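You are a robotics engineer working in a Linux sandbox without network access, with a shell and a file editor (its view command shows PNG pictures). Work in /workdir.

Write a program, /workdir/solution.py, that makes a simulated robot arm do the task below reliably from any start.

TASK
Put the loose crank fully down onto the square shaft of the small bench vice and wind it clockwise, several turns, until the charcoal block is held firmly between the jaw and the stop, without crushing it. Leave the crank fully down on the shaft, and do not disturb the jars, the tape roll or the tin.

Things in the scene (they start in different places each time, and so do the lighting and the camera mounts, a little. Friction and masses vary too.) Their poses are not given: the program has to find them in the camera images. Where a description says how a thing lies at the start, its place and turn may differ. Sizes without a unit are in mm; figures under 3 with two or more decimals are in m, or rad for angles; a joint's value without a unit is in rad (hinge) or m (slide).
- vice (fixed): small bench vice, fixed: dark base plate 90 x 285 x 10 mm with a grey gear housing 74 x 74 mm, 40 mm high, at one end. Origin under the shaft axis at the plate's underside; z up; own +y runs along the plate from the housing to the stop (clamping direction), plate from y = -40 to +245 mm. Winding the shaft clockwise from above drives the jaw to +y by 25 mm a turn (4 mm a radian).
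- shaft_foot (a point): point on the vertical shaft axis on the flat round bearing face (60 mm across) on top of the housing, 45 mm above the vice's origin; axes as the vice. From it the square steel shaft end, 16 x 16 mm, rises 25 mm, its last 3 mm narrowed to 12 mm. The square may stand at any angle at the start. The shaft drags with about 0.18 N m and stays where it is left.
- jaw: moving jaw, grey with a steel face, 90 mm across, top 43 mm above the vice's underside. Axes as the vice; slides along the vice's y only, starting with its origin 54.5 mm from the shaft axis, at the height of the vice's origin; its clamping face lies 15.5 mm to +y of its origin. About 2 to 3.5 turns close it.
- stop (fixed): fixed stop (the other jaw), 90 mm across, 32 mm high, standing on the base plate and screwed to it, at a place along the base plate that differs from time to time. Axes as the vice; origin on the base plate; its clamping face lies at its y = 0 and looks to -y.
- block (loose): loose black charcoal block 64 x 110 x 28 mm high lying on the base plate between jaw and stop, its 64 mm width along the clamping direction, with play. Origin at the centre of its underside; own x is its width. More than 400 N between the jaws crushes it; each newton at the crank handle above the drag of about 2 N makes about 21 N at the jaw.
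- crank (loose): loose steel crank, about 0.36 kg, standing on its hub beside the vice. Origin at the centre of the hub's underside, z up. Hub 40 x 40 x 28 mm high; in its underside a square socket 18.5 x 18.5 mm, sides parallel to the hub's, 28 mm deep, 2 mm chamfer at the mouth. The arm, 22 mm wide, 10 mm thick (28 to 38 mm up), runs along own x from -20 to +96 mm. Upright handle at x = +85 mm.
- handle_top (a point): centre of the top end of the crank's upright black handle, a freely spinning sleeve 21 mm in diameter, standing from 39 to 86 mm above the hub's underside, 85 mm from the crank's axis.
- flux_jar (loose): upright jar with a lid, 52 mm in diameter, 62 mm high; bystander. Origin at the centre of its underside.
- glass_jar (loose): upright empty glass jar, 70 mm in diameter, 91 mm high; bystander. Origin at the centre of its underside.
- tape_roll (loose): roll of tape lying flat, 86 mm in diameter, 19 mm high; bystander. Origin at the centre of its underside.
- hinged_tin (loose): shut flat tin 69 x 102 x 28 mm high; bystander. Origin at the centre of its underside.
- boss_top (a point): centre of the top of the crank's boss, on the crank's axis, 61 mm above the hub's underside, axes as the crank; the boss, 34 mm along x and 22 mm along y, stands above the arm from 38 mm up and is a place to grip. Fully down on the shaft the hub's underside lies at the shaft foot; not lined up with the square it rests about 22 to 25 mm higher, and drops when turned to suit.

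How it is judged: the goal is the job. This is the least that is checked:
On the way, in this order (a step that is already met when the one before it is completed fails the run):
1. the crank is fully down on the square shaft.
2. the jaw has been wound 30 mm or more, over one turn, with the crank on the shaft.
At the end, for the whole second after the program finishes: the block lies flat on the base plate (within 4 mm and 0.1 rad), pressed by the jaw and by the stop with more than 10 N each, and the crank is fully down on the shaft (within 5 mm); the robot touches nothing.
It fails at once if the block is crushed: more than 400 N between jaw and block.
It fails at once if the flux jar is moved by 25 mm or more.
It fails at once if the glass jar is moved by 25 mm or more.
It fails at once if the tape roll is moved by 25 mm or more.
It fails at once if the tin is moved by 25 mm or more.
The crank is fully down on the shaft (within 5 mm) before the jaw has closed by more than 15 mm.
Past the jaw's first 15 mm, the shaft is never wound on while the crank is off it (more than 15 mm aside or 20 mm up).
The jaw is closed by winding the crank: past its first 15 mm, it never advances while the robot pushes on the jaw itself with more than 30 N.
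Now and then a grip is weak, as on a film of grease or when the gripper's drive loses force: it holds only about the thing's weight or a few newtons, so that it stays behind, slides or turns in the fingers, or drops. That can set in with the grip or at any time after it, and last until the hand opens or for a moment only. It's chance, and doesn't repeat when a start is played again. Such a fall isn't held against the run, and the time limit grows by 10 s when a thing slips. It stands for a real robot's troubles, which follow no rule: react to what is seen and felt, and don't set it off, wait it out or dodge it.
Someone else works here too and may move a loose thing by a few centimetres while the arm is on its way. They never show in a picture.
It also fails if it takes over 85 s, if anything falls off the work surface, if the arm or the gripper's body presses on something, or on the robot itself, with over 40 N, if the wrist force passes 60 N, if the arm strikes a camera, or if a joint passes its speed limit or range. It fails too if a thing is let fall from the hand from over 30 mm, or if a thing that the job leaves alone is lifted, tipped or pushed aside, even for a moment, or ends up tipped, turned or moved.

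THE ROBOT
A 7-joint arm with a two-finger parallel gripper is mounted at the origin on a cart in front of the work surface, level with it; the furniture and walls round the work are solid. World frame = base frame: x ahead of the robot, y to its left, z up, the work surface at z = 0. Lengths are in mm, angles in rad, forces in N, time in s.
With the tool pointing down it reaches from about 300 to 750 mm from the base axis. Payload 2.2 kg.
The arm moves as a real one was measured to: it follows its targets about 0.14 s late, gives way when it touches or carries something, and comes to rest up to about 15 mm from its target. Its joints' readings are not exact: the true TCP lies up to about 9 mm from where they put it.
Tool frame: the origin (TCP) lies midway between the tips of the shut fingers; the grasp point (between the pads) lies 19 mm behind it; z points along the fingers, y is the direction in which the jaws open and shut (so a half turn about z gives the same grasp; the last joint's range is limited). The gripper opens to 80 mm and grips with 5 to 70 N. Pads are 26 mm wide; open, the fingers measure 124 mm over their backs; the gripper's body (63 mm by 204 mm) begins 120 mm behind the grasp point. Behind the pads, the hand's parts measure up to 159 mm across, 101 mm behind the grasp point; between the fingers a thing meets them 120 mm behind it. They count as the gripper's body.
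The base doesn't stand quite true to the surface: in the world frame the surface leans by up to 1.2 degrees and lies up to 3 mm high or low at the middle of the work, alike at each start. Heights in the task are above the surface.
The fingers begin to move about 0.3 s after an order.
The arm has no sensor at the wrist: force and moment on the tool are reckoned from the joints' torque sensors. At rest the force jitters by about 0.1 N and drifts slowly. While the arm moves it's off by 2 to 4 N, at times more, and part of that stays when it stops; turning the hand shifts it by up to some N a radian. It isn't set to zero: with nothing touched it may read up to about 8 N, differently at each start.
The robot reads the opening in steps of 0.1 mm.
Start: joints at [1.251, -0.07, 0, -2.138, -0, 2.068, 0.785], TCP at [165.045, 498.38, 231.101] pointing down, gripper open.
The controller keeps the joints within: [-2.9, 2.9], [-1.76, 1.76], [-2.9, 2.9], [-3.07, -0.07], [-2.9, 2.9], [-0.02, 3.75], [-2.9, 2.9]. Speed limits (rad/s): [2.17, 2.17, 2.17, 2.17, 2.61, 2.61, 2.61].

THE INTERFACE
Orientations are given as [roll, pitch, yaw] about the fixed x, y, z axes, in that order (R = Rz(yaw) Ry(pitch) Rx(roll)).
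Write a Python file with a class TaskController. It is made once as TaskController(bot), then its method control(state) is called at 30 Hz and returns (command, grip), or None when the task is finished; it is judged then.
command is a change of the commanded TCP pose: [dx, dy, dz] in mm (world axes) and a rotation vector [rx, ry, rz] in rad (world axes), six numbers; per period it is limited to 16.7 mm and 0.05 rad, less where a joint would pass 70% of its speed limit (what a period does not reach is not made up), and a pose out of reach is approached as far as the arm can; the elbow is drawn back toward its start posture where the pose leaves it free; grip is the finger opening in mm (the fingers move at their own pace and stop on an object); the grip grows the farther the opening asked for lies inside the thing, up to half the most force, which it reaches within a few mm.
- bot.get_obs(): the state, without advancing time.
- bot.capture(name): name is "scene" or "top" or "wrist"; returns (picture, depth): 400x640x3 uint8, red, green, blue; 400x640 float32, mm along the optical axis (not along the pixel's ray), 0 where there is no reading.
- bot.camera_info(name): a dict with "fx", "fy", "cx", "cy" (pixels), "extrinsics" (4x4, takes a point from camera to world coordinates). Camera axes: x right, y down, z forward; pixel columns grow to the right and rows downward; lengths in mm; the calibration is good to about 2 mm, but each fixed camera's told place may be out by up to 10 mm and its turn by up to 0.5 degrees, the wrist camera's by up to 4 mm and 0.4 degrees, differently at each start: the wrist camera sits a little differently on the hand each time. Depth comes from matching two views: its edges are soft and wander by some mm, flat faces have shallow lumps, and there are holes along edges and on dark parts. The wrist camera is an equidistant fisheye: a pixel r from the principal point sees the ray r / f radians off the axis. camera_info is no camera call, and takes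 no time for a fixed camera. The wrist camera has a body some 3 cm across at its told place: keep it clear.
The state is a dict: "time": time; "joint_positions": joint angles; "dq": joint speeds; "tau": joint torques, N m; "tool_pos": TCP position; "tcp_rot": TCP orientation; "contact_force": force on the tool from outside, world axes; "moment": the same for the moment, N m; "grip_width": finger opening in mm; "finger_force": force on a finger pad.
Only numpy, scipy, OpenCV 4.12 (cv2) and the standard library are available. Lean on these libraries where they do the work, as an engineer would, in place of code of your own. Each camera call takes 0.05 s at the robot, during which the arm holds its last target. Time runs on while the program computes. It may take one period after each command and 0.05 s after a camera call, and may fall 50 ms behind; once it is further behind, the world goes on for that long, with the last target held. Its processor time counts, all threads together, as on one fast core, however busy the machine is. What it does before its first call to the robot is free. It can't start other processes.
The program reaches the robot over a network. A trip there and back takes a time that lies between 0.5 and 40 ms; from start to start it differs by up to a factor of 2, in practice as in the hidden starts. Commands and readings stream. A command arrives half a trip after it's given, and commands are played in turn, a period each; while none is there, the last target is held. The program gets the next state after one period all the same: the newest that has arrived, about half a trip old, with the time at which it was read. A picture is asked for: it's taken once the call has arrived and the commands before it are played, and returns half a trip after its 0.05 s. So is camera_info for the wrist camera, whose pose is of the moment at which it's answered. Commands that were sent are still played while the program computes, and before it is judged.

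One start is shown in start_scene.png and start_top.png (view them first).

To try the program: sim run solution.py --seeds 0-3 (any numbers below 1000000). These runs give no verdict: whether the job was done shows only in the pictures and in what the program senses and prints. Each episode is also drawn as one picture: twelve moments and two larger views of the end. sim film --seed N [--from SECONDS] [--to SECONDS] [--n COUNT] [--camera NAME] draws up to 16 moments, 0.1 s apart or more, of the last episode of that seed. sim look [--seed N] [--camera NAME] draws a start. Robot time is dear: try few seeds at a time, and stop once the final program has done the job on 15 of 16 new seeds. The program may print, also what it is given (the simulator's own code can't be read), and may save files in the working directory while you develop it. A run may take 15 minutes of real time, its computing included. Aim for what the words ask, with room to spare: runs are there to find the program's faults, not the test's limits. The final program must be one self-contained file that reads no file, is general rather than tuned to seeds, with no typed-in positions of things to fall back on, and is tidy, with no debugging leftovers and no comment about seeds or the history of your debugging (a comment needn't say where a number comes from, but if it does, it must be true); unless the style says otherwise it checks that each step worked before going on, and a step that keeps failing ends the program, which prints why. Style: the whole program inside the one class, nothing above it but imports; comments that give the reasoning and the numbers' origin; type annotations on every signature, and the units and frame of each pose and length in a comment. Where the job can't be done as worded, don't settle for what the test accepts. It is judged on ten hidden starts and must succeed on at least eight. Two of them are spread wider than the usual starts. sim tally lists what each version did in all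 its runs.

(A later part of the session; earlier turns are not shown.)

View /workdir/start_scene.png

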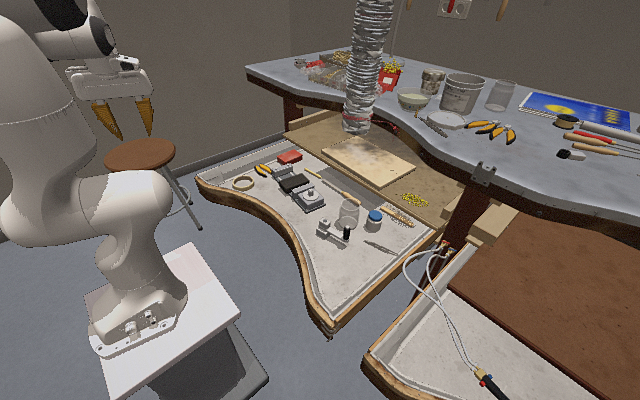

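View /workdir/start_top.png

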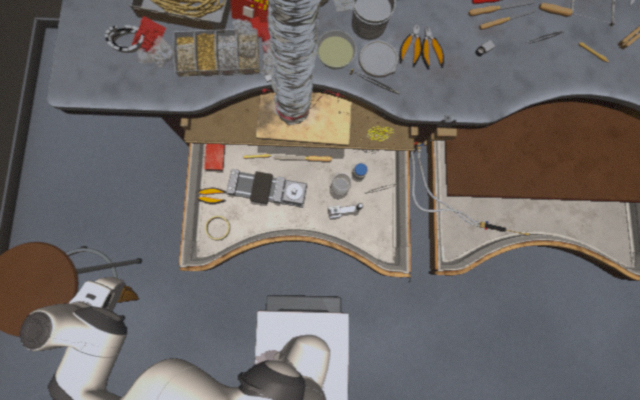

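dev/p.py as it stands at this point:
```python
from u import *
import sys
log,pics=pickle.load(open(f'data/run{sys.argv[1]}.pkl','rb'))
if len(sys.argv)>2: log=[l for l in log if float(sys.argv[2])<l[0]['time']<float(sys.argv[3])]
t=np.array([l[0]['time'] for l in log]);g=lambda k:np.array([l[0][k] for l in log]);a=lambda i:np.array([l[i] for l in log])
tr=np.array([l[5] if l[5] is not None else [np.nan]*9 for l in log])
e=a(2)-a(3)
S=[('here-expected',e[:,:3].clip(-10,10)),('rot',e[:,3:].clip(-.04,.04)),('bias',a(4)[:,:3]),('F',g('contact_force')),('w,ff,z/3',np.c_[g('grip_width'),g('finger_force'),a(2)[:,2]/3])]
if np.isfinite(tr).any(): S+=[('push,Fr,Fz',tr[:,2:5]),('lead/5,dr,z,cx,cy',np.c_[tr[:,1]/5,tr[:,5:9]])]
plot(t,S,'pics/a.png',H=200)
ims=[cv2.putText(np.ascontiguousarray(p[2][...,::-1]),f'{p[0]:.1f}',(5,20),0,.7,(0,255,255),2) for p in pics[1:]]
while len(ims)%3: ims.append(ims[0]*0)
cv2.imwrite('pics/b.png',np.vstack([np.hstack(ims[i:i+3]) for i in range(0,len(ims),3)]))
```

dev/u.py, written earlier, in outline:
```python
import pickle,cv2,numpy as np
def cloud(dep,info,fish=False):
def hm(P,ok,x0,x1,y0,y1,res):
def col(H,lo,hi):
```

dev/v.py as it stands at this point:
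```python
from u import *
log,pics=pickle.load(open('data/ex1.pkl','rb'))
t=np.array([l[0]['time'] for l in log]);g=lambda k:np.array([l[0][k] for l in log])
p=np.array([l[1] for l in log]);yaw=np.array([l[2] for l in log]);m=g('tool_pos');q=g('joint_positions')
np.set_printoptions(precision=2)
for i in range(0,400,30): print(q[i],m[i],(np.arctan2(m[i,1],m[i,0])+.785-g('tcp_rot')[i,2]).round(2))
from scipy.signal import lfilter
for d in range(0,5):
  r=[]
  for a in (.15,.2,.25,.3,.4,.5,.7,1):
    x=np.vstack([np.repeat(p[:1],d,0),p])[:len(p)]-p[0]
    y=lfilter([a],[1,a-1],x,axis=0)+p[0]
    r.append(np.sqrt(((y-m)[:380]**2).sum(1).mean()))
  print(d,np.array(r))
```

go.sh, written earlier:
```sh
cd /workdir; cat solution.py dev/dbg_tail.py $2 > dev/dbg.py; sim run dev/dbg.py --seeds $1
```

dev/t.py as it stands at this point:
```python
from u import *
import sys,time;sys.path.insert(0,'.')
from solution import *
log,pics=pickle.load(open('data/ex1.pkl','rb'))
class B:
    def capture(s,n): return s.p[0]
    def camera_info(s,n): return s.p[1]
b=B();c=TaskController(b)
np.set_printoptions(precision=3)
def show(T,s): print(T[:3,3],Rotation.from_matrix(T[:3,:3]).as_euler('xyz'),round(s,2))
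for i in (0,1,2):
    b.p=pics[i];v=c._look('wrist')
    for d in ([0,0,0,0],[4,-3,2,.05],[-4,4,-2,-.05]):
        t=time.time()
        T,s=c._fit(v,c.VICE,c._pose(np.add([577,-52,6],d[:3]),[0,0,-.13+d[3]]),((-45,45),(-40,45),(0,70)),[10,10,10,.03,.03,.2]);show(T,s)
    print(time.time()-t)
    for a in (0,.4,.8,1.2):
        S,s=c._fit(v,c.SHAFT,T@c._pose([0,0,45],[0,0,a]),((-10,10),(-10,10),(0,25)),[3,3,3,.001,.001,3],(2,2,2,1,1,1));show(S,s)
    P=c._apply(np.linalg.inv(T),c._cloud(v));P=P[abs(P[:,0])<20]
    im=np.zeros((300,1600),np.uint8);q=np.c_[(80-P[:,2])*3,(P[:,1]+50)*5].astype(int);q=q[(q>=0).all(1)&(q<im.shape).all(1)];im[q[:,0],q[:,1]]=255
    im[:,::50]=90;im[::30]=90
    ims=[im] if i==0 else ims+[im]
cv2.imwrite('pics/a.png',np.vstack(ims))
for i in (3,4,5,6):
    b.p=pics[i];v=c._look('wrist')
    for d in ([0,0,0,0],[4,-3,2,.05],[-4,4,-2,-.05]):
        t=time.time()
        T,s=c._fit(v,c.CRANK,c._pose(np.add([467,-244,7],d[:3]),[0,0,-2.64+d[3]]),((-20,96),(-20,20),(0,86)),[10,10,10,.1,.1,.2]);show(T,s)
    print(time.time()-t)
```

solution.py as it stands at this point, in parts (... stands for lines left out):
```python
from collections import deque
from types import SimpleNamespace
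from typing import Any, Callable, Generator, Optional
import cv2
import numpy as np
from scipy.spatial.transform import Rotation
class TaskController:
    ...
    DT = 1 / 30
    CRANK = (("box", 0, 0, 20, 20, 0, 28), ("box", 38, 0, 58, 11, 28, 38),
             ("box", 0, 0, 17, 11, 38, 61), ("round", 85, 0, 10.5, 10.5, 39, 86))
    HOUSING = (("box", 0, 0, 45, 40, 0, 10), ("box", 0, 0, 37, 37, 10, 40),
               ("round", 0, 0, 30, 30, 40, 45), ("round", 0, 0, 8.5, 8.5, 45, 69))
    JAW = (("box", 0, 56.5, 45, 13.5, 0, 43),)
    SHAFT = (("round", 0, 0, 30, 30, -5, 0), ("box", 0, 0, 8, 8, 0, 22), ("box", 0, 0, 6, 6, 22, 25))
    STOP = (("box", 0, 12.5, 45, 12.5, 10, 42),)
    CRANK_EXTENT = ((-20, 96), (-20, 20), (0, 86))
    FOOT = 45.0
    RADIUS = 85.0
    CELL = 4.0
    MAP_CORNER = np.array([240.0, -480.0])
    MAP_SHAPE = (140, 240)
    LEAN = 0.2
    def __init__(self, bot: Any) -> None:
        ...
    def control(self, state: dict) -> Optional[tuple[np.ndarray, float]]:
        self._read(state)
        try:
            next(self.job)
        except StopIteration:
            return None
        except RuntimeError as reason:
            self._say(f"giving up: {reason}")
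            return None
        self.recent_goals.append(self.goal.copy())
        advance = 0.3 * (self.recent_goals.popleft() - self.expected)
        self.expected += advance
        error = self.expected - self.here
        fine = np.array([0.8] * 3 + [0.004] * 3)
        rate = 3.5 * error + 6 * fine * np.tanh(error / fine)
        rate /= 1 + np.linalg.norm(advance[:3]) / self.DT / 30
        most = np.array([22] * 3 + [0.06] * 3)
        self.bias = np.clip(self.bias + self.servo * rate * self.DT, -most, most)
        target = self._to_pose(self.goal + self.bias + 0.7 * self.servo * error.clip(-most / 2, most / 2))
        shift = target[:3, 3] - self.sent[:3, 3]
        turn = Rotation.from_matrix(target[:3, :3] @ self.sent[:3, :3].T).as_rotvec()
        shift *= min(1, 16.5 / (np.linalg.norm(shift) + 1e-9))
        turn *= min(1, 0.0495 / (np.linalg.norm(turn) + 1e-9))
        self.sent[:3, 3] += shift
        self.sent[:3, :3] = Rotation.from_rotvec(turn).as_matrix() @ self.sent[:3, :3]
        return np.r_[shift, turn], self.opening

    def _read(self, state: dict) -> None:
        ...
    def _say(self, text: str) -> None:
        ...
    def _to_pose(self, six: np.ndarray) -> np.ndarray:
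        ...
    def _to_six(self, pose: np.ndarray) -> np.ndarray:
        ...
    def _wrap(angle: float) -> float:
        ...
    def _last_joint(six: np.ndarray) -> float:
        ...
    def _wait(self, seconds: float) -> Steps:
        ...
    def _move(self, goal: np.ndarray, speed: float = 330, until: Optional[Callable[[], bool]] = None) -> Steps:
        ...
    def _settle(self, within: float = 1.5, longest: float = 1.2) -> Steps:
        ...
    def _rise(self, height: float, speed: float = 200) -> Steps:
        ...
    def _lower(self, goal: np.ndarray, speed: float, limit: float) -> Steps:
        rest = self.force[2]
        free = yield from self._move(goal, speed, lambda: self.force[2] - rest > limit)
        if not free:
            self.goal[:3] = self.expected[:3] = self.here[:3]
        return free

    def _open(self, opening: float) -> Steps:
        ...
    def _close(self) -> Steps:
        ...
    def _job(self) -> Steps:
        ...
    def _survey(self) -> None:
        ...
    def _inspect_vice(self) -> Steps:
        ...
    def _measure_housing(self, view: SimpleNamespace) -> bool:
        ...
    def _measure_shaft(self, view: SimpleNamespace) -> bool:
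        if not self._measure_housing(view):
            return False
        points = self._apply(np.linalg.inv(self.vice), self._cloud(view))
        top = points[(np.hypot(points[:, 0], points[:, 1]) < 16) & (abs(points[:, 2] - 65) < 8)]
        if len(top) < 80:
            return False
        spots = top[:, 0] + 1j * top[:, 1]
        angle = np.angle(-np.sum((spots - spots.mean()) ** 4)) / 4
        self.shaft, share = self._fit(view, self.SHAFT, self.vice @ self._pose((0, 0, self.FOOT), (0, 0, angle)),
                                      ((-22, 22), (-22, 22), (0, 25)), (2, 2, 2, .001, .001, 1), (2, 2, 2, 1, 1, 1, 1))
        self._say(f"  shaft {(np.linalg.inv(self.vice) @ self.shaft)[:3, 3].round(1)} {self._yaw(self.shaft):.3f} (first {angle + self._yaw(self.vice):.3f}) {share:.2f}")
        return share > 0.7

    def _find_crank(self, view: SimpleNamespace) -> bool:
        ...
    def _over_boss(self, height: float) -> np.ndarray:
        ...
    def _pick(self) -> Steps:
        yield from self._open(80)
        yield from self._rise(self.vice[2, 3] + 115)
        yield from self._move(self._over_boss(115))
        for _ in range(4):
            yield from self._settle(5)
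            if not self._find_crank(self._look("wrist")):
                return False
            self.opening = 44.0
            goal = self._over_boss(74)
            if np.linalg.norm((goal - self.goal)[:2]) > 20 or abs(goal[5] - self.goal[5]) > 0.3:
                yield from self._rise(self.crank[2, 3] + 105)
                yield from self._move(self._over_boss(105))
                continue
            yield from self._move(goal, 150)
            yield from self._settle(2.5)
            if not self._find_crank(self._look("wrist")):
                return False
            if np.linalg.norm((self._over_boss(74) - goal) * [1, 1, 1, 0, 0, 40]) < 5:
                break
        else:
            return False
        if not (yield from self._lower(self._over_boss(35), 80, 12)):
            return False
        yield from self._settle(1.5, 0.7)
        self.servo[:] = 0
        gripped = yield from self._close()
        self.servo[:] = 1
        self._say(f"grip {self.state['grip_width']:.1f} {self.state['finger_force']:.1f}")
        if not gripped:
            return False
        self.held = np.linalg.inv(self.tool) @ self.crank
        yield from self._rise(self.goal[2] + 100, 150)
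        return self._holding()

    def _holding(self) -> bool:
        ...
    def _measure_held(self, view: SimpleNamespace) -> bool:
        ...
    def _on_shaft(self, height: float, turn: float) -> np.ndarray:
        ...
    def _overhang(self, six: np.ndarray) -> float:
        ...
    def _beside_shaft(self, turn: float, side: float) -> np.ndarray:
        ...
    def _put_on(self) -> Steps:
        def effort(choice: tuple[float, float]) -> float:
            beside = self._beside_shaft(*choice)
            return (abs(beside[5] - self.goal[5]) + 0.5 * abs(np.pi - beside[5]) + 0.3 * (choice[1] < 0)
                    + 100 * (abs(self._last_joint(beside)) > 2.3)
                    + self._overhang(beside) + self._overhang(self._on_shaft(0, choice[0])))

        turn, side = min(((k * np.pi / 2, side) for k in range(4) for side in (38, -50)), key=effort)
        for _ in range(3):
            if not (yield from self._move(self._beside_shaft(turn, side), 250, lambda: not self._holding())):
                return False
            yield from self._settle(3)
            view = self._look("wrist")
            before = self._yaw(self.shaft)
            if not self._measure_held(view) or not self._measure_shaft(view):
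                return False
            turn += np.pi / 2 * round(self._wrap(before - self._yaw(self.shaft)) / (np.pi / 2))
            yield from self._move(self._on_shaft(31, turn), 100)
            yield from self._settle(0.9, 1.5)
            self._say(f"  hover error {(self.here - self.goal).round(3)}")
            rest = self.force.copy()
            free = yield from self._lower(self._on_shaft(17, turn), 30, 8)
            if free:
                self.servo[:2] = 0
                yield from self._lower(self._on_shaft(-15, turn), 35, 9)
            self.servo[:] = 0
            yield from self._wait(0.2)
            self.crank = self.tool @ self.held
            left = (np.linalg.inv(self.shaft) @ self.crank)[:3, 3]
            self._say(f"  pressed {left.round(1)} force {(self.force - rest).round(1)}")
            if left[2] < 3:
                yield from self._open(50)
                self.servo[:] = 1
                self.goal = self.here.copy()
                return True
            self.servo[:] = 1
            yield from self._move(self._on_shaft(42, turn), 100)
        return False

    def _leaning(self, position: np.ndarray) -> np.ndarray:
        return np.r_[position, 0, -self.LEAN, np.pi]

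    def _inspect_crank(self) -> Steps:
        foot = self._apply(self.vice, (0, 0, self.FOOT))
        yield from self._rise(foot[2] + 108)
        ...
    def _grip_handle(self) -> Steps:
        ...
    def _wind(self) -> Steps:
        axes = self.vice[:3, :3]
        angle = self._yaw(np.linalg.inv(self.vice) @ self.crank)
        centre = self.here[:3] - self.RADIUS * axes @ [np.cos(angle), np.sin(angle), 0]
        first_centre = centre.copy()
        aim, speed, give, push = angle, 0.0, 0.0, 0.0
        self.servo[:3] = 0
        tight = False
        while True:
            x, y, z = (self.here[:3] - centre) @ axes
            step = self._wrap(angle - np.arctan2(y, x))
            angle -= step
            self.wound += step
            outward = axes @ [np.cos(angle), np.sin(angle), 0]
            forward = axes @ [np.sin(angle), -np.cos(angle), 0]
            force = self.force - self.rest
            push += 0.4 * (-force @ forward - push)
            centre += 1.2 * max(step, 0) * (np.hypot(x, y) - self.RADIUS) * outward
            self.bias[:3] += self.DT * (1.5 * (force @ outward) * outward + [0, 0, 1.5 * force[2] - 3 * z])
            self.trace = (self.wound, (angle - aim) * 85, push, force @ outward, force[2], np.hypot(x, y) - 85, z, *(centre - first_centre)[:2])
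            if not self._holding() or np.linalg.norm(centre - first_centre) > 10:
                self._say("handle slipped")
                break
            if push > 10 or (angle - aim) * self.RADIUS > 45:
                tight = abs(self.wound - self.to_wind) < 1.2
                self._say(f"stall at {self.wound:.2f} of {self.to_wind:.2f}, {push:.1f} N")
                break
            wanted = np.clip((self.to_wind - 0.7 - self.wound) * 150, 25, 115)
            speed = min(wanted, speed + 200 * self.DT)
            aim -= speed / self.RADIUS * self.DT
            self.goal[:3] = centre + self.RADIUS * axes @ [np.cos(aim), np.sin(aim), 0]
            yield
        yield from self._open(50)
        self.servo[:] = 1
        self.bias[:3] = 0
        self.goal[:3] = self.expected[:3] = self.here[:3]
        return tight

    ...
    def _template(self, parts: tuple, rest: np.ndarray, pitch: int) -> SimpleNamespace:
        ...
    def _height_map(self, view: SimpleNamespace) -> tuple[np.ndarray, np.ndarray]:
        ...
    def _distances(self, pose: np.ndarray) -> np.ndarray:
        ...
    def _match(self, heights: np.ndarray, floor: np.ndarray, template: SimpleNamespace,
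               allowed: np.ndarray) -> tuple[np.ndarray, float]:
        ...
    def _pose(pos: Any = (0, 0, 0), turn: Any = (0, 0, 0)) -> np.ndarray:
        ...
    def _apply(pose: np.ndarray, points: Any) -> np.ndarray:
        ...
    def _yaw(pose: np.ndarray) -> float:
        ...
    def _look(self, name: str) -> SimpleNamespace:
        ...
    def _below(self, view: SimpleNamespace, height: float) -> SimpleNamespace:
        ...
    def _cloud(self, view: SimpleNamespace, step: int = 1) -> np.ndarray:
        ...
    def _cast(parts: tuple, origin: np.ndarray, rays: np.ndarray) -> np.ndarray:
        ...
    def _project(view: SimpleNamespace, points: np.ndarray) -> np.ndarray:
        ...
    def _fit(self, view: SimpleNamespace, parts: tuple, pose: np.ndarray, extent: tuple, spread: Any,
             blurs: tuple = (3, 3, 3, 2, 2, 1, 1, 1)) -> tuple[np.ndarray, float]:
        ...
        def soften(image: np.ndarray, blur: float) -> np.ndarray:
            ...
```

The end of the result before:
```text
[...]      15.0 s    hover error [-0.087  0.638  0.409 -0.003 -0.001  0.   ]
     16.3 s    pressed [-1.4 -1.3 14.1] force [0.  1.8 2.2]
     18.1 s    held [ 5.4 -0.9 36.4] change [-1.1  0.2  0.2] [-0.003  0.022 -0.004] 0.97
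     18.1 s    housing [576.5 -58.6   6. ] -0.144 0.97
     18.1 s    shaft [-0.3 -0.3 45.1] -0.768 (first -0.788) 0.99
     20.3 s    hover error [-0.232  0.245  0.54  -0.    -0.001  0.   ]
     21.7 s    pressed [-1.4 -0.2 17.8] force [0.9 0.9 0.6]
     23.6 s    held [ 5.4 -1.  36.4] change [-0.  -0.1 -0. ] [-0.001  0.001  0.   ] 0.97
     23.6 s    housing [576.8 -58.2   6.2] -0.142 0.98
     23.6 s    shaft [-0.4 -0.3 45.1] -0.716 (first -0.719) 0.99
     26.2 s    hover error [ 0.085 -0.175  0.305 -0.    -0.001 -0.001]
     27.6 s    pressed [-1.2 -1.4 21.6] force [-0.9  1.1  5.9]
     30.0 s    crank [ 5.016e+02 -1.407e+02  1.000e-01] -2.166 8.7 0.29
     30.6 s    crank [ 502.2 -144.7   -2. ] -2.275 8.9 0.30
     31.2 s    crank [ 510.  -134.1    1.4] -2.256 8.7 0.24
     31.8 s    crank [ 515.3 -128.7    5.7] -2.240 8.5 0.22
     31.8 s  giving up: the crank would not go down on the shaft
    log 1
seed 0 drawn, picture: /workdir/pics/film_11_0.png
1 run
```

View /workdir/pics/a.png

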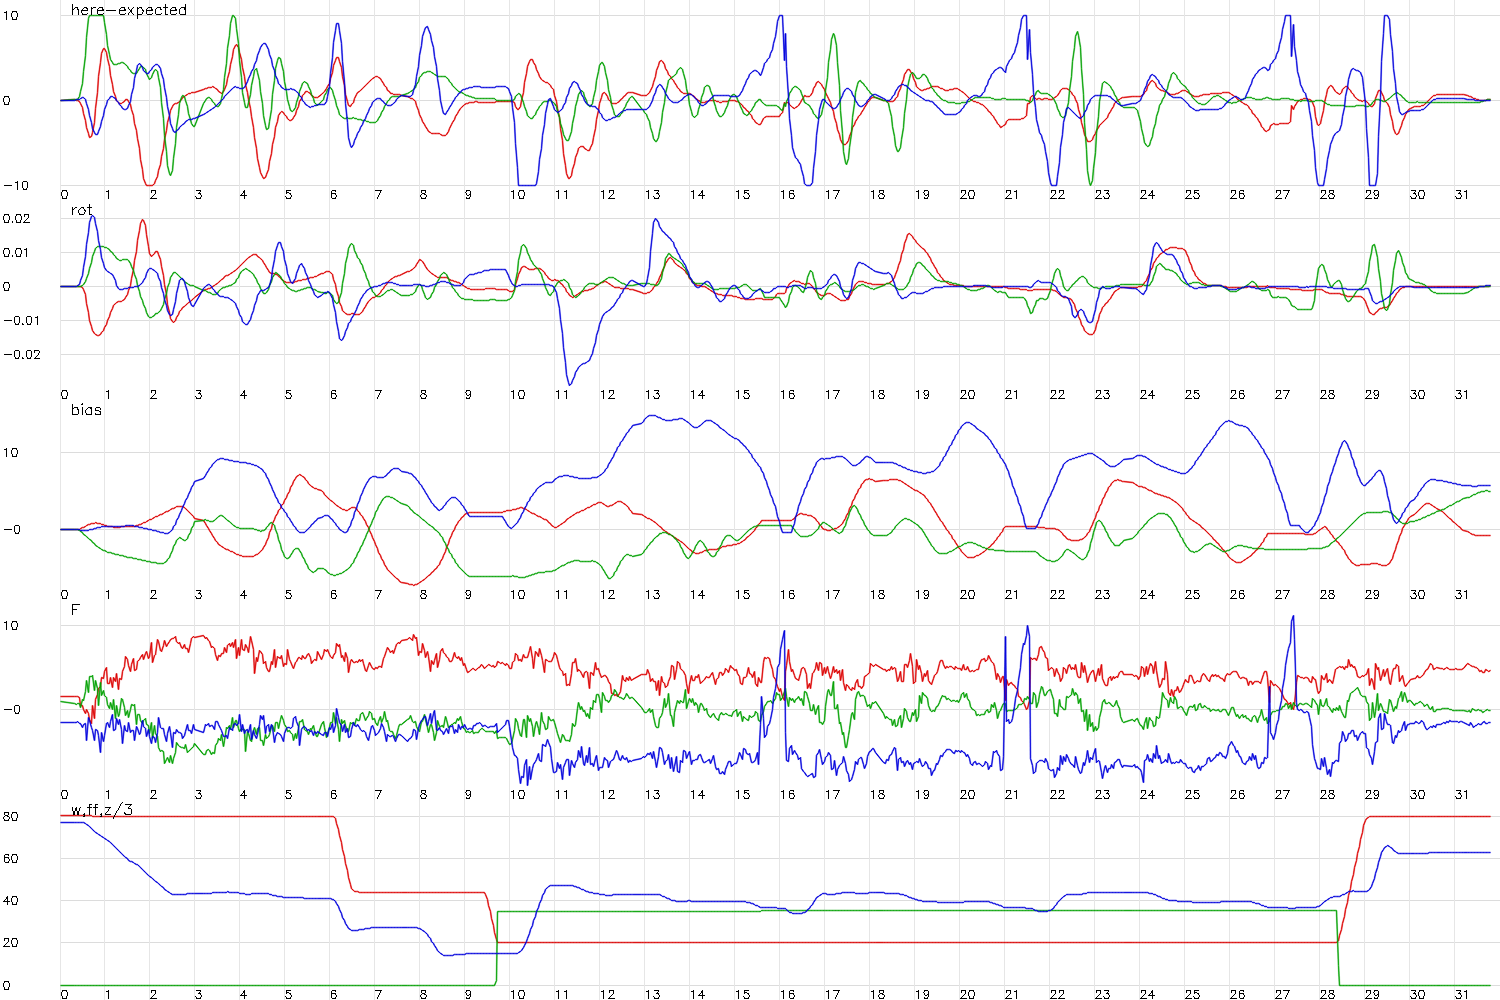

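```bash
cd /workdir; python3 - <<'E'
s=open('solution.py').read()
def rep(a,b):
    global s
    assert a in s,a
    s=s.replace(a,b)
rep("rate /= 1 + np.linalg.norm(advance[:3]) / self.DT / 30","rate /= 1 + (np.linalg.norm(advance[:3]) / self.DT / 60) ** 2")
a=s.index("            turn += np.pi / 2 * round(");b=s.index("    def _leaning")
s=s[:a]+'''            shafts = [self.shaft]
            for _ in range(2):
                if self._measure_square(self._look("wrist")):
                    shafts.append(self.shaft)
            angle = np.angle(sum(np.exp(4j * (self._yaw(shaft) - before)) for shaft in shafts)) / 4 + before
            self.shaft = self.shaft @ self._pose(turn=(0, 0, angle - self._yaw(self.shaft)))
            self.shaft[:3, 3] = np.mean([shaft[:3, 3] for shaft in shafts], 0)
            yield from self._move(self._on_shaft(44, turn), 100)
            yield from self._settle(2, 0.5)
            if (yield from self._press(turn)):
                return True
            yield from self._move(self._on_shaft(42, turn), 100)
        raise RuntimeError("insertion")

    def _press(self, turn: float) -> Steps:
        rest, yaw = self.force.copy(), self.goal[5]
        blocked, pressed, seated = 0.0, 0, False
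        self.servo[2] = 0
        heights = deque(maxlen=6)
        for _ in range(round(7 / self.DT)):
            self.crank = self.tool @ self.held
            height = (np.linalg.inv(self.shaft) @ self.crank)[2, 3]
            heights.append(height)
            load = self.force[2] - rest[2]
            self.trace = (0, height * 5, load, *(self.force - rest)[:2], 0, 0, *(np.linalg.inv(self.shaft) @ self.crank)[:2, 3])
            seated = height < 2.5 and load > 6
            if seated or not self._holding() or blocked > 3.5:
                break
            self.goal[2] -= np.clip(5 * (13 - load), -20, 24) * self.DT
            if height < 19:
                self.servo[:2] = 0
            if load > 6 and heights[0] - heights[-1] < 1.5:
                blocked += self.DT
                sway = 0.07 if height < 19 else 0.12 + 0.1 * blocked
                self.goal[5] += np.clip(yaw - sway * np.sin(4.5 * blocked) - self.goal[5], -0.03, 0.03)
            yield
        self._say(f"  pressed to {height:.1f}, blocked {blocked:.1f} s, force {(self.force - rest).round(1)}")
        if seated:
            self.goal[2] += 4
            yield from self._open(50)
        self._resume()
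        return seated

    def _resume(self) -> None:
        self.servo[:] = 1
        self.bias[:3] = (self.goal + self.bias - self.here)[:3].clip(-6, 6)
        self.goal[:3] = self.expected[:3] = self.here[:3]
        self.recent_goals = deque([self.goal.copy()] * 2)

'''+s[b:]
rep('''        if not self._measure_housing(view):
            return False
        points''','''        return self._measure_housing(view) and self._measure_square(view)

    def _measure_square(self, view: SimpleNamespace) -> bool:
        points''')
rep('''        self.servo[:] = 1
        self.bias[:3] = 0
        self.goal[:3] = self.expected[:3] = self.here[:3]
''','''        self._resume()
''')
rep('''            self.goal[:3] = self.expected[:3] = self.here[:3]
        return free''','''            self._resume()
        return free''')
open('solution.py','w').write(s)
E
bash dev/go.sh 0-0; python3 dev/p.py 2 10 90
```

View /workdir/pics/a.png

```text
seed 0: ran (48.74 s, 0.75 s of it while the program computed)
  peaks (forces smoothed over 0.04 s; joint_speed as a share of its limit): {'wrist_N': 10.96, 'joint_speed': 0.5}
  printed:
      0.0 s  vice [580. -52.   7.] 3.4
      0.0 s  crank [ 468. -248.    9.] -2.64 4.9 front 745
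      3.0 s    housing [577.2 -54.5   6. ] -0.144 0.94
      3.0 s    shaft [-0.  -0.6 45.2] -0.621 (first -0.699) 0.99
      3.0 s  vice [577.2 -54.5   6. ] 3.5; travel 80.5 0.96 77.2
      5.8 s    crank [ 460.5 -248.9    7.9] -2.626 4.2 0.96
      7.6 s    crank [ 460.3 -249.6    7.6] -2.626 4.2 0.95
      9.8 s  grip 19.9 35.0
     12.7 s    held [ 3.9 -0.8 35.2] change [-0.5 -0.5  0.1] [-0.     0.003  0.002] 0.97
     12.7 s    housing [576.6 -58.7   5.9] -0.147 0.96
     12.7 s    shaft [-0.1 -0.1 45.1] -0.712 (first -0.729) 0.99
     12.7 s    shaft [ 0.1 -0.5 45.2] -0.710 (first -0.693) 1.00
     12.7 s    shaft [ 0.1 -0.4 45.2] -0.730 (first -0.718) 0.99
     16.8 s    pressed to 0.2, blocked 0.0 s, force [-1.5  1.8  6.4]
     21.2 s    housing [580.  -59.5   6.3] -0.164 0.97
     21.2 s  on shaft: [ 0.7 -0.8  0.6] [ 0.02   0.006 -2.117] 0.92
     25.0 s  handle 17.9 35.0
     44.7 s  stall at 20.51 of 20.12, 10.3 N
     47.2 s    housing [580.4 -59.8   6.3] -0.160 1.00
     47.2 s  on shaft: [-0.1  0.2  0.5] [-0.006  0.007  2.66 ] 0.92
     47.2 s  done
    log 2
seed 0 drawn, picture: /workdir/pics/film_12_0.png
1 run
```

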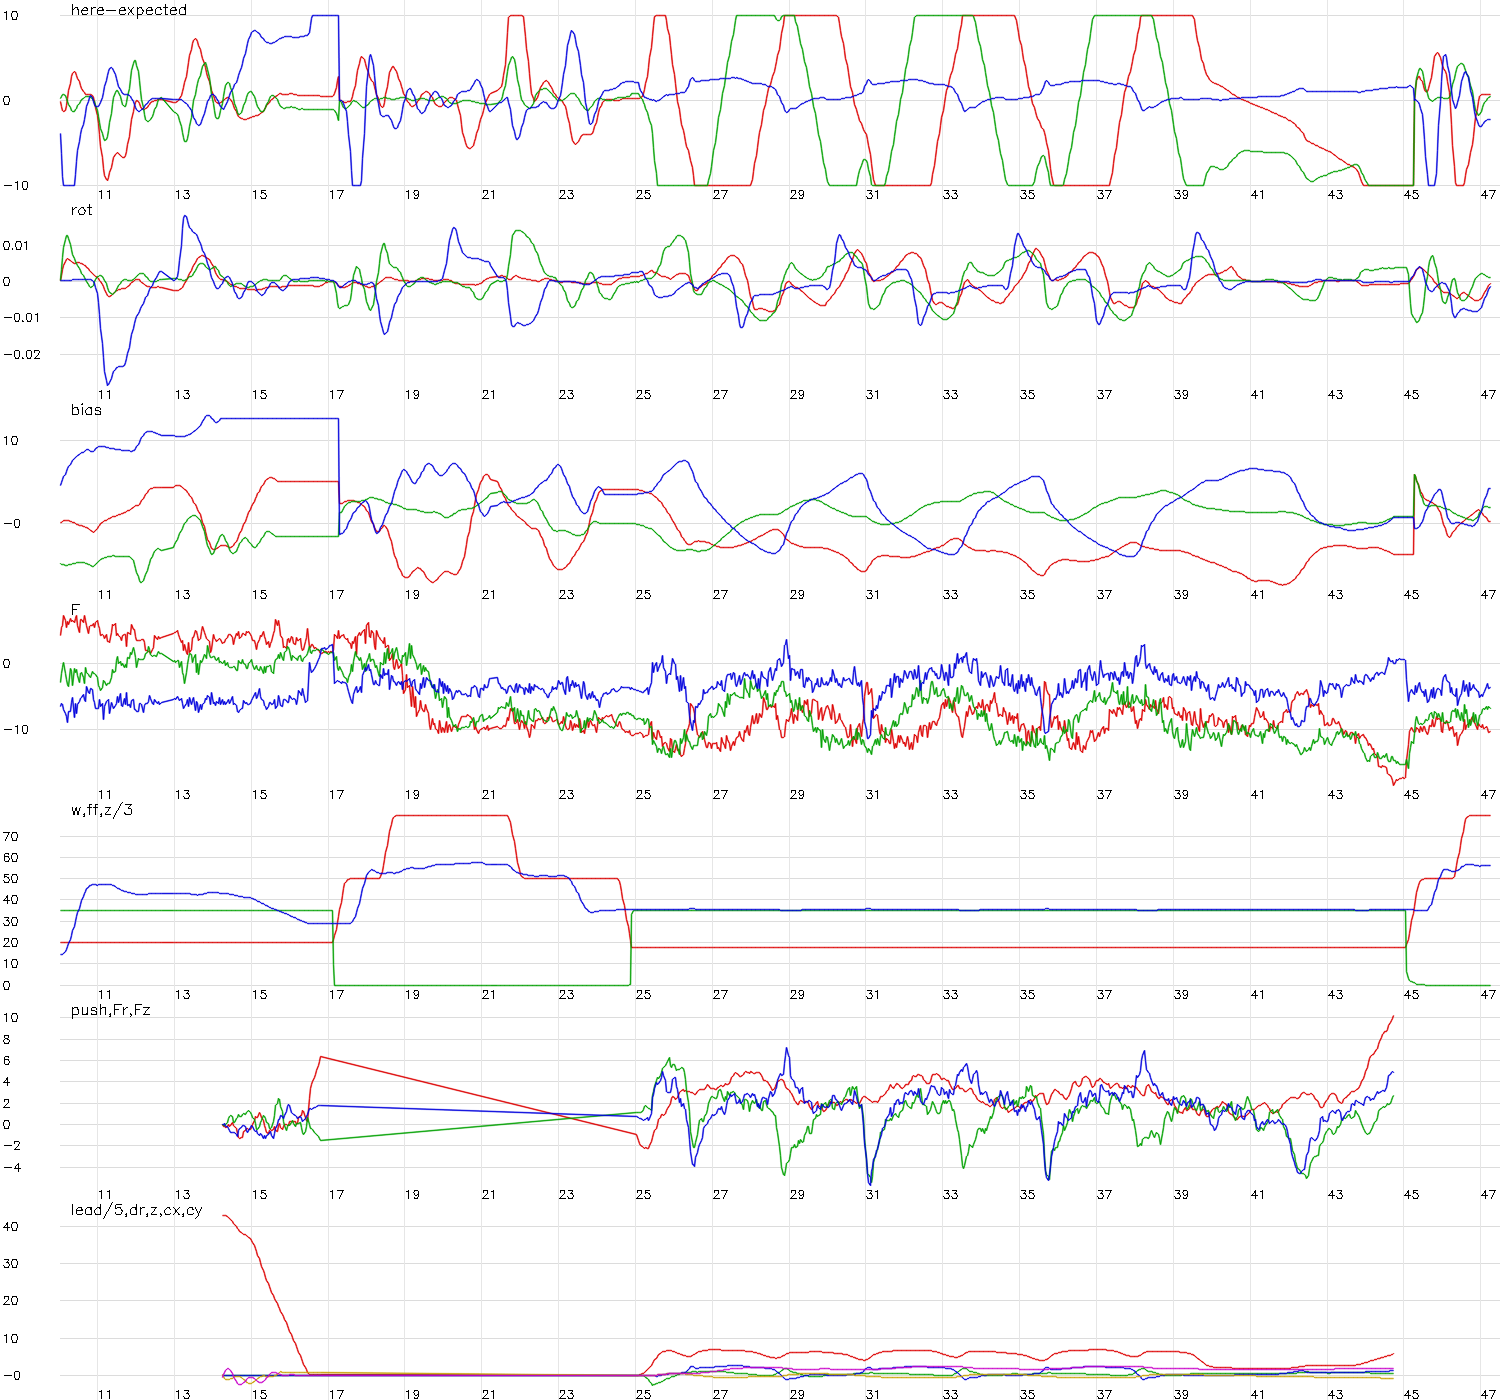

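```bash
cd /workdir; cat > dev/t.py <<'E'
from u import *
import sys,time;sys.path.insert(0,'.')
from solution import *
class B:
    def capture(s,n): return s.p[2:4]
    def camera_info(s,n): return s.p[4]
    def get_obs(s): return log[0][0]
log,pics=pickle.load(open('data/run2.pkl','rb'))
b=B();b.p=pics[1];c=TaskController(b);c._say=lambda t:None
rows=[]
for r,i in [(0,1),(2,1),(0,4),(2,4),(2,5),(2,6)]:
    log,pics=pickle.load(open(f'data/run{r}.pkl','rb'));b.p=pics[i];v=c._look('wrist')
    c.vice=c._pose((577,-56,6),(-.013,0,-.15));c._measure_shaft(v)
    print(c._yaw(c.shaft))
    S=np.linalg.inv(v.pose)@c.shaft
    o=c._project(v,c._apply(S,[[0,0,20]]))[0].astype(int)-25
    sl=np.s_[o[1]:o[1]+50,o[0]:o[0]+50]
    g=v.picture[sl].astype(float).mean(2);g=np.clip((g-np.median(g))*4+128,0,255).astype(np.uint8)
    A=cv2.cvtColor(cv2.resize(g,None,fx=6,fy=6,interpolation=cv2.INTER_CUBIC),8)
    D=cv2.resize(col(-v.depth[sl]+np.median(v.depth[sl]),-5,30),None,fx=6,fy=6,interpolation=0)
    A0=A.copy()
    for z in (0,22):
        q=((c._project(v,c._apply(S,[[8,8,z],[8,-8,z],[-8,-8,z],[-8,8,z]]))-o+.5)*6).astype(np.int32)
        for I in (A,D): cv2.polylines(I,[q],True,(0,0,255) if z else (255,0,0),1)
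    rows.append(np.vstack([A0,A,D]))
cv2.imwrite('pics/a.png',np.hstack(rows))
E
python3 dev/t.py
```

View /workdir/pics/a.png

View /workdir/pics/film_12_0.png

```text
-0.6266146005088344
-0.6204364883080407
-0.6749160015770959
-0.712008670115545
-0.709786750416495
-0.7319447011037936
```

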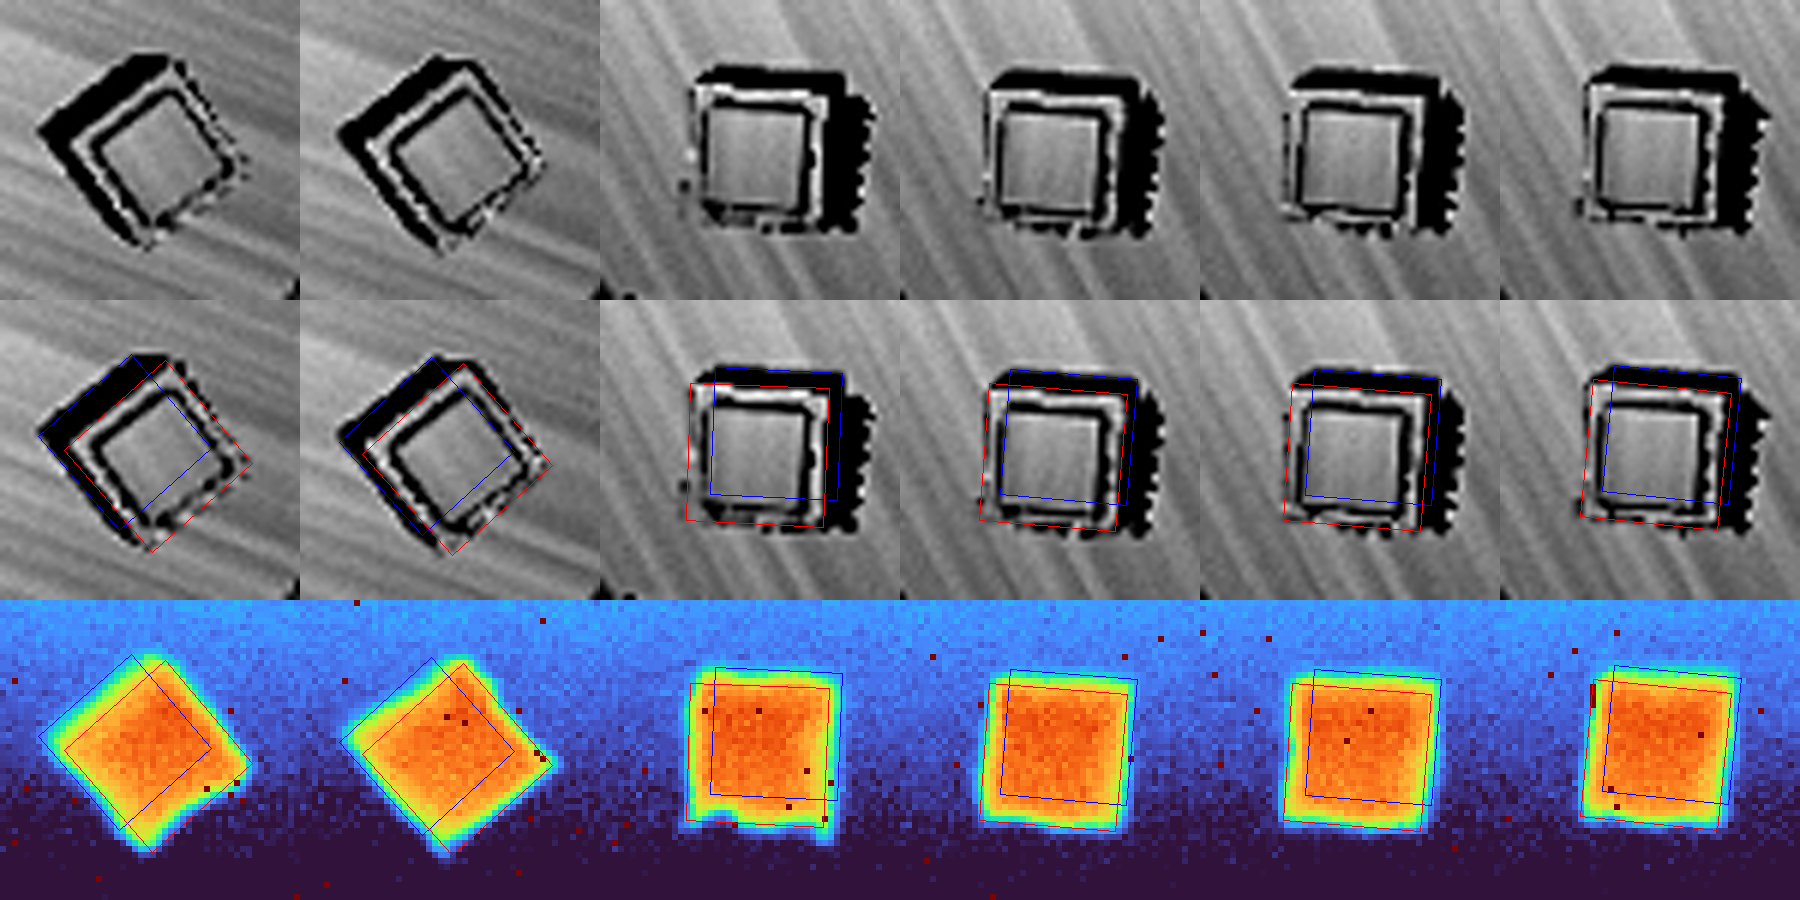

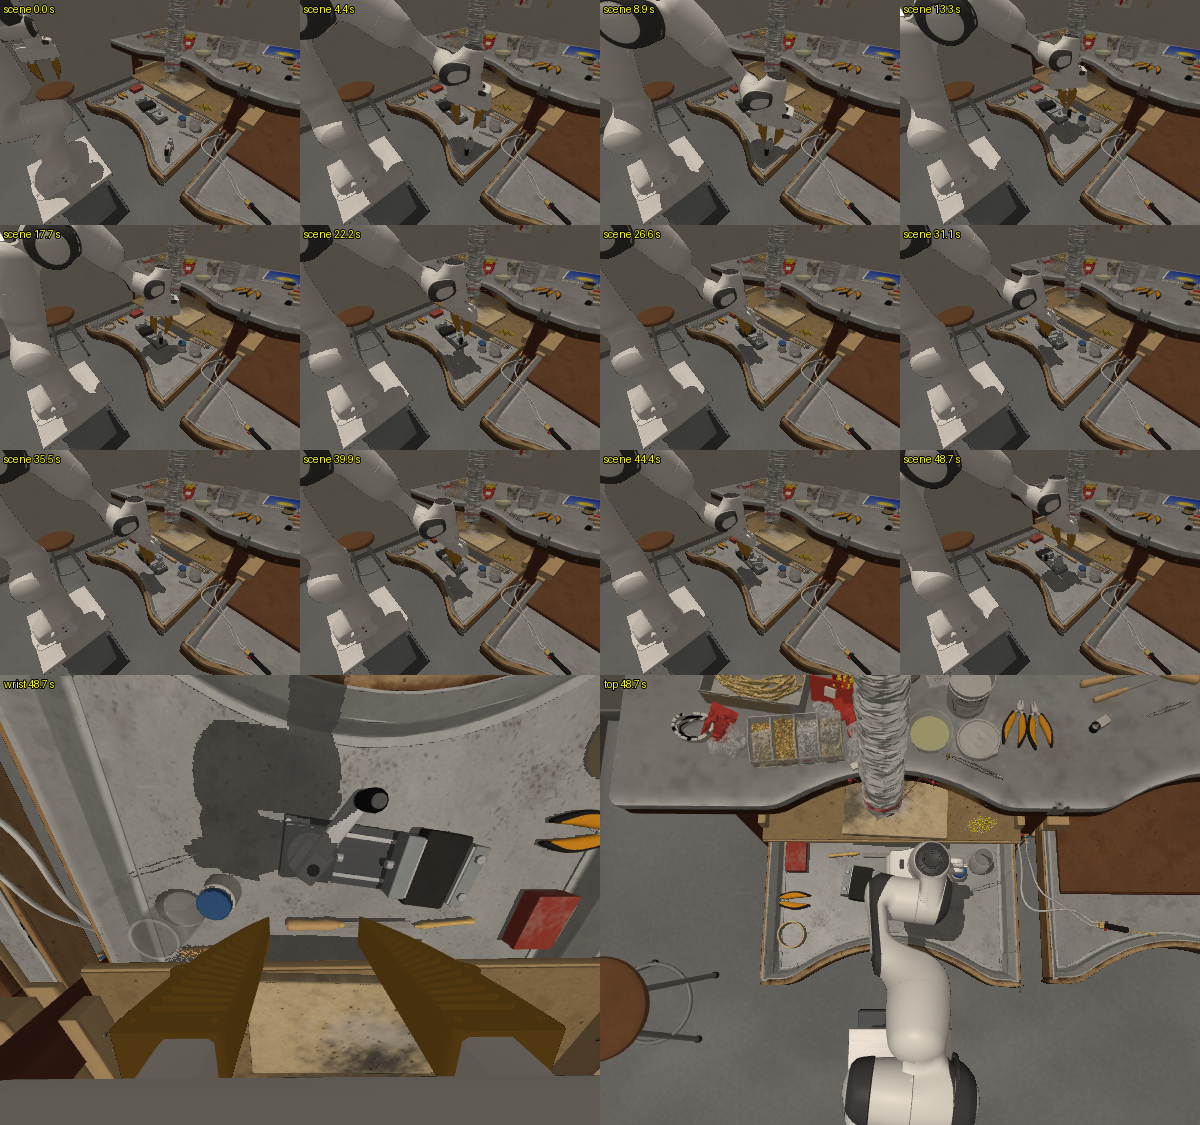

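```bash
cd /workdir; cat > dev/t.py <<'E'
from u import *
import sys,time;sys.path.insert(0,'.')
from solution import *
class B:
    def capture(s,n): return s.p[2:4]
    def camera_info(s,n): return s.p[4]
    def get_obs(s): return log[0][0]
log,pics=pickle.load(open('data/run2.pkl','rb'))
b=B();b.p=pics[1];c=TaskController(b);c._say=lambda t:None
L=[pickle.load(open(f'data/run{r}.pkl','rb'))[1][i] for r,i in [(0,1),(1,1),(2,1),(0,4),(1,4),(2,4),(2,5),(2,6)]]
L+=[(0,0,*p[0],p[1]) for p in pickle.load(open('data/ex1.pkl','rb'))[1][:3]]
for p in L:
    b.p=p;v=c._look('wrist')
    c.vice=c._pose((577,-56,6),(-.013,0,-.15));c._measure_shaft(v)
    x,y=np.meshgrid(*[np.arange(-9,9.1,.3)]*2)
    px=c._project(v,c._apply(np.linalg.inv(v.pose)@c.shaft,np.c_[x.ravel(),y.ravel(),np.full(x.size,23.5)])).astype(np.float32)
    patch=cv2.remap(np.log(v.picture.mean(2,dtype=np.float32)+5),px.reshape(*x.shape,2),None,cv2.INTER_CUBIC)
    out=[]
    for sg in (1,1.5,2.2):
        gy,gx=np.gradient(cv2.GaussianBlur(patch,(0,0),sg));g=(gx+1j*gy)[3:-3,3:-3]
        w=np.minimum(abs(g),np.percentile(abs(g),80))**2
        q=np.exp(4j*np.angle(g));a=0
        for it in range(4): 
            z=(w*q*np.exp(1.5*np.cos(np.angle(q)-4*a))).sum();a=np.angle(z)/4
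        out+=[c._yaw(c.shaft)+a,c._yaw(c.shaft)+np.angle((w*q).sum())/4]
    print(round(c._yaw(c.shaft),3),np.round(out,3),abs((w*q).sum())/w.sum())
E
python3 dev/t.py
```

```text
-0.627 [-0.689 -0.702 -0.703 -0.717 -0.709 -0.735] 0.3646023
-0.62 [-0.677 -0.675 -0.687 -0.687 -0.693 -0.703] 0.3861107
-0.62 [-0.675 -0.678 -0.689 -0.688 -0.694 -0.699] 0.36435154
-0.675 [-0.692 -0.703 -0.701 -0.708 -0.713 -0.721] 0.50010866
-0.745 [-0.678 -0.685 -0.686 -0.688 -0.702 -0.702] 0.4511773
-0.712 [-0.682 -0.692 -0.693 -0.7   -0.704 -0.713] 0.48328495
-0.71 [-0.683 -0.686 -0.695 -0.694 -0.707 -0.711] 0.47253686
-0.732 [-0.677 -0.674 -0.691 -0.686 -0.708 -0.704] 0.45440114
-0.698 [-0.728 -0.724 -0.727 -0.726 -0.691 -0.699] 0.1923619
-0.694 [-0.684 -0.699 -0.707 -0.718 -0.72  -0.728] 0.27745816
-0.69 [-0.632 -0.144 -0.62  -0.062 -0.618 -0.064] 0.18325748
```

```bash
cd /workdir; cat > dev/v.py <<'E'
from u import *
log,pics=pickle.load(open('data/run2.pkl','rb'))
np.set_printoptions(precision=1)
for l in [l for l in log if 43<l[0]['time']<45.6][::3]:
    print(round(l[0]['time'],2),np.array([l[5][0]*85,*l[5][1:]]) if l[5] else None,l[2][:3],l[0]['contact_force'],l[0]['grip_width'])
E
python3 dev/v.py
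```

```text
43.01 [1715.4   13.3    2.4   -0.5    0.3    0.6    0.9   -0.5    1.7] [506.3 -17.4 106.1] [ -9.  -11.3  -4.4] 17.877
43.11 [1717.9   13.3    2.9   -0.5    1.2    0.6    0.9   -0.6    1.7] [507.5 -15.1 106.1] [ -9.2 -12.4  -3.2] 17.877
43.21 [1720.3   13.4    2.8   -0.7    1.     0.7    0.8   -0.6    1.7] [508.6 -13.  106. ] [ -9.  -11.1  -3.9] 17.877
43.31 [1722.7   13.5    2.2   -0.3    1.4    0.7    0.8   -0.6    1.7] [509.8 -10.9 106. ] [ -8.8 -10.7  -3.2] 17.877
43.41 [1725.1   13.6    2.1    0.5    0.4    0.7    0.9   -0.6    1.7] [511.1  -8.9 106. ] [-10.  -10.7  -4.4] 17.877
43.51 [1727.5   13.7    2.6    0.7    1.1    0.7    0.9   -0.6    1.7] [512.5  -6.8 106. ] [-10.3 -10.4  -3.2] 17.877
43.61 [1730.    13.7    3.     0.6    1.3    0.7    0.9   -0.6    1.7] [513.9  -4.8 105.9] [-10.4 -11.6  -3.2] 17.877
43.71 [1732.5   13.7    3.1    0.8    1.8    0.7    0.9   -0.7    1.8] [515.4  -2.8 105.9] [-11.  -10.9  -3.1] 17.877
43.81 [1734.5   14.2    3.4    0.8    2.1    0.8    0.8   -0.7    1.8] [516.6  -1.1 105.8] [-10.6 -11.4  -2.9] 17.877
43.91 [1735.6   15.6    4.     0.1    2.     0.7    0.8   -0.7    1.8] [517.4  -0.3 105.8] [-11.  -12.8  -2.7] 17.877
44.01 [1736.5   17.2    5.    -0.8    2.5    0.7    0.9   -0.7    1.8] [518.    0.3 105.9] [-11.2 -14.2  -1.6] 17.877
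44.11 [1737.4   18.8    6.2   -0.9    2.5    0.6    0.9   -0.7    1.8] [518.6   1.  105.9] [-12.2 -14.9  -2.2] 17.877
44.21 [1738.3   20.4    6.6   -0.     2.3    0.6    1.    -0.7    1.8] [519.2   1.6 105.9] [-12.9 -13.6  -2.5] 17.877
44.31 [1739.2   22.     7.2    0.7    3.1    0.5    1.    -0.7    1.8] [519.9   2.3 106. ] [-14.1 -13.4  -1.3] 17.877
44.41 [1740.2   23.5    8.2    1.5    3.1    0.5    1.1   -0.7    1.8] [520.6   3.  106. ] [-15.8 -14.4  -1.3] 17.877
44.51 [1741.2   25.     8.7    1.6    3.1    0.5    1.1   -0.7    1.8] [521.3   3.7 106. ] [-15.6 -14.2  -1.6] 17.877
44.61 [1742.    26.6    9.3    1.9    4.6    0.5    1.1   -0.7    1.8] [521.9   4.3 106. ] [-16.8 -14.9   0.9] 17.877
44.71 [1743.    28.2   10.     2.5    5.     0.4    1.2   -0.7    1.8] [522.6   5.  106.1] [-17.7 -14.1   0.4] 17.877
44.81 None [523.2   5.6 106.1] [-17.6 -15.1   0.6] 17.877
44.91 None [523.5   5.8 106.1] [-17.4 -15.3   0.6] 17.877
45.01 None [523.5   5.8 106.1] [-17.3 -15.3   0.6] 17.877
45.11 None [524.1   6.1 106.1] [-12.2 -16.   -5.7] 21.412
45.21 None [528.7   7.5 106.1] [ -9.8 -11.7  -3.9] 30.401
45.31 None [532.4  11.2 105.9] [-10.2  -8.8  -3.3] 40.198
45.41 None [533.8  13.5 105.4] [-10.5  -9.3  -2.9] 48.379
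45.51 None [532.8  12.6 104.8] [-9.5 -9.1 -4.2] 49.793000000000006
```

```bash
cd /workdir; python3 - <<'E'
s=open('solution.py').read()
a='''        yield from self._open(50)
        self._resume()
        return tight
'''
assert a in s
s=s.replace(a,'''        def rec():
            x, y, z = (self.here[:3] - centre) @ axes
            a=np.arctan2(y,x)
            f=axes @ [np.sin(a), -np.cos(a), 0]
            return self._wrap(angle-a)*85, -(self.force-self.rest)@f
        for v,T in ((-15,2.6),(0,4),(12,3.6),(0,1),(-60,.75),(0,1),(12,3.8)):
            for i in range(int(T*30)):
                aim -= v / self.RADIUS * self.DT
                self.goal[:3] = centre + self.RADIUS * axes @ [np.cos(aim), np.sin(aim), 0]
                d,p=rec()
                if i%6==0: print(v,round((angle-aim)*85,1),round(d,1),round(p,1),end=' | ')
                if p>13: break
                yield
            print()
'''+a)
open('dev/tmp.py','w').write(s)
E
sim run dev/tmp.py --seeds 1-1
```

```text
seed 1: ran (61.93 s, 0.6 s of it while the program computed)
  peaks (forces smoothed over 0.04 s; joint_speed as a share of its limit): {'wrist_N': 11.79, 'joint_speed': 0.5}
  printed:
      0.0 s  vice [548.  56.  -3.] 4.1
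      0.0 s  crank [ 536. -108.   -3.] -2.74 4.6 front 730
      2.8 s    housing [555.   46.9   5.3] 0.130 0.95
      2.8 s    shaft [-0.1 -0.4 45.1] 0.414 (first 0.411) 1.00
      2.8 s  vice [555.   46.9   5.3] 3.7; travel 66.8 0.95 64.7
      4.6 s    crank [ 541.8 -123.2    6.3] -2.777 4.6 0.95
      6.4 s    crank [ 541.6 -121.8    6.5] -2.780 4.6 0.96
      8.7 s  grip 20.0 34.9
     11.4 s    held [ 4.3 -4.5 35.7] change [-0.3 -5.6 -0. ] [-0.005  0.008  0.006] 0.98
     11.4 s    housing [554.  44.   5.] 0.133 0.93
     11.4 s    shaft [-0.1 -0.1 45.1] 0.386 (first 0.367) 0.99
     11.4 s    shaft [-0.3  0.1 45.1] 0.416 (first 0.423) 0.99
     11.4 s    shaft [-0.3 -0.  45. ] 0.454 (first 0.446) 0.99
     15.4 s    pressed to 0.1, blocked 0.0 s, force [-0.6 -2.4  6.3]
     19.5 s    housing [557.9  35.9   5.1] 0.130 0.97
     19.5 s  on shaft: [ 1.3 -0.1  0.5] [-1.000e-03  8.000e-03 -2.847e+00] 0.92
     23.2 s  handle 18.0 35.0
     41.0 s  stall at 17.24 of 16.70, 10.1 N
    -15 31.1 0.0 10.3 | -15 28.1 0.8 11.0 | -15 25.1 0.8 11.0 | -15 22.1 0.9 10.7 | -15 19.1 1.2 9.8 | -15 16.1 1.1 9.5 | -15 13.1 0.8 8.3 | -15 10.1 0.4 7.0 | -15 7.1 0.0 5.9 | -15 4.1 -0.8 4.1 | -15 1.1 -1.9 2.8 | -15 -1.9 -3.3 2.6 | -15 -4.9 -4.7 2.6 | 
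    0 -7.4 -6.5 3.0 | 0 -7.4 -7.6 2.3 | 0 -7.4 -7.6 2.1 | 0 -7.4 -7.6 2.1 | 0 -7.4 -7.6 2.1 | 0 -7.4 -7.6 2.1 | 0 -7.4 -7.6 2.1 | 0 -7.4 -7.6 2.1 | 0 -7.4 -7.6 2.0 | 0 -7.4 -7.6 2.2 | 0 -7.4 -7.7 2.1 | 0 -7.4 -7.7 1.8 | 0 -7.4 -7.9 1.3 | 0 -7.4 -7.9 1.1 | 0 -7.4 -7.9 1.0 | 0 -7.4 -7.9 1.0 | 0 -7.4 -7.9 1.2 | 0 -7.4 -7.9 1.3 | 0 -7.4 -7.9 1.2 | 0 -7.4 -7.9 1.2 | 
    12 -7.0 -7.9 1.1 | 12 -4.6 -7.9 1.2 | 12 -2.2 -7.9 1.6 | 12 0.2 -8.0 2.0 | 12 2.6 -7.8 2.6 | 12 5.0 -7.6 2.9 | 12 7.4 -7.4 3.3 | 12 9.8 -7.3 3.6 | 12 12.2 -7.0 4.3 | 12 14.6 -6.4 4.8 | 12 17.0 -5.6 5.6 | 12 19.4 -4.7 5.8 | 12 21.8 -3.7 6.0 | 12 24.2 -2.7 6.6 | 12 26.6 -1.7 7.7 | 12 29.0 -0.7 8.1 | 12 31.4 0.2 8.9 | 12 33.8 1.2 10.6 | 
    0 35.8 2.1 11.1 | 0 35.8 2.7 11.1 | 0 35.8 2.7 11.1 | 0 35.8 2.7 11.1 | 0 35.8 2.7 11.1 | 
    -60 33.8 2.7 11.1 | -60 21.8 2.6 10.8 | -60 9.8 2.4 9.5 | -60 -2.2 -0.8 5.2 | 
    0 -8.2 -4.4 2.8 | 0 -8.2 -7.8 1.9 | 0 -8.2 -8.2 1.5 | 0 -8.2 -9.6 0.5 | 0 -8.2 -10.4 -0.9 | 
    12 -7.8 -10.7 -1.6 | 12 -5.4 -10.8 -1.3 | 12 -3.0 -10.8 -1.1 | 12 -0.6 -10.7 -0.9 | 12 1.8 -10.4 0.2 | 12 4.2 -10.0 1.3 | 12 6.6 -9.2 2.8 | 12 9.0 -8.5 3.7 | 12 11.4 -7.9 4.8 | 12 13.8 -7.1 5.6 | 12 16.2 -6.2 5.8 | 12 18.6 -5.1 6.9 | 12 21.0 -4.1 7.5 | 12 23.4 -3.1 8.4 | 12 25.8 -2.1 8.9 | 12 28.2 -1.1 8.6 | 12 30.6 -0.2 9.4 | 12 33.0 0.8 10.6 | 12 35.4 1.8 11.3 | 
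     60.5 s    housing [558.1  35.4   5. ] 0.140 0.99
     60.5 s  on shaft: [-0.9 -0.2  0.2] [ 0.004  0.003 -1.013] 0.97
     60.5 s  done
seed 1 drawn, picture: /workdir/pics/film_13_1.png
1 run
```

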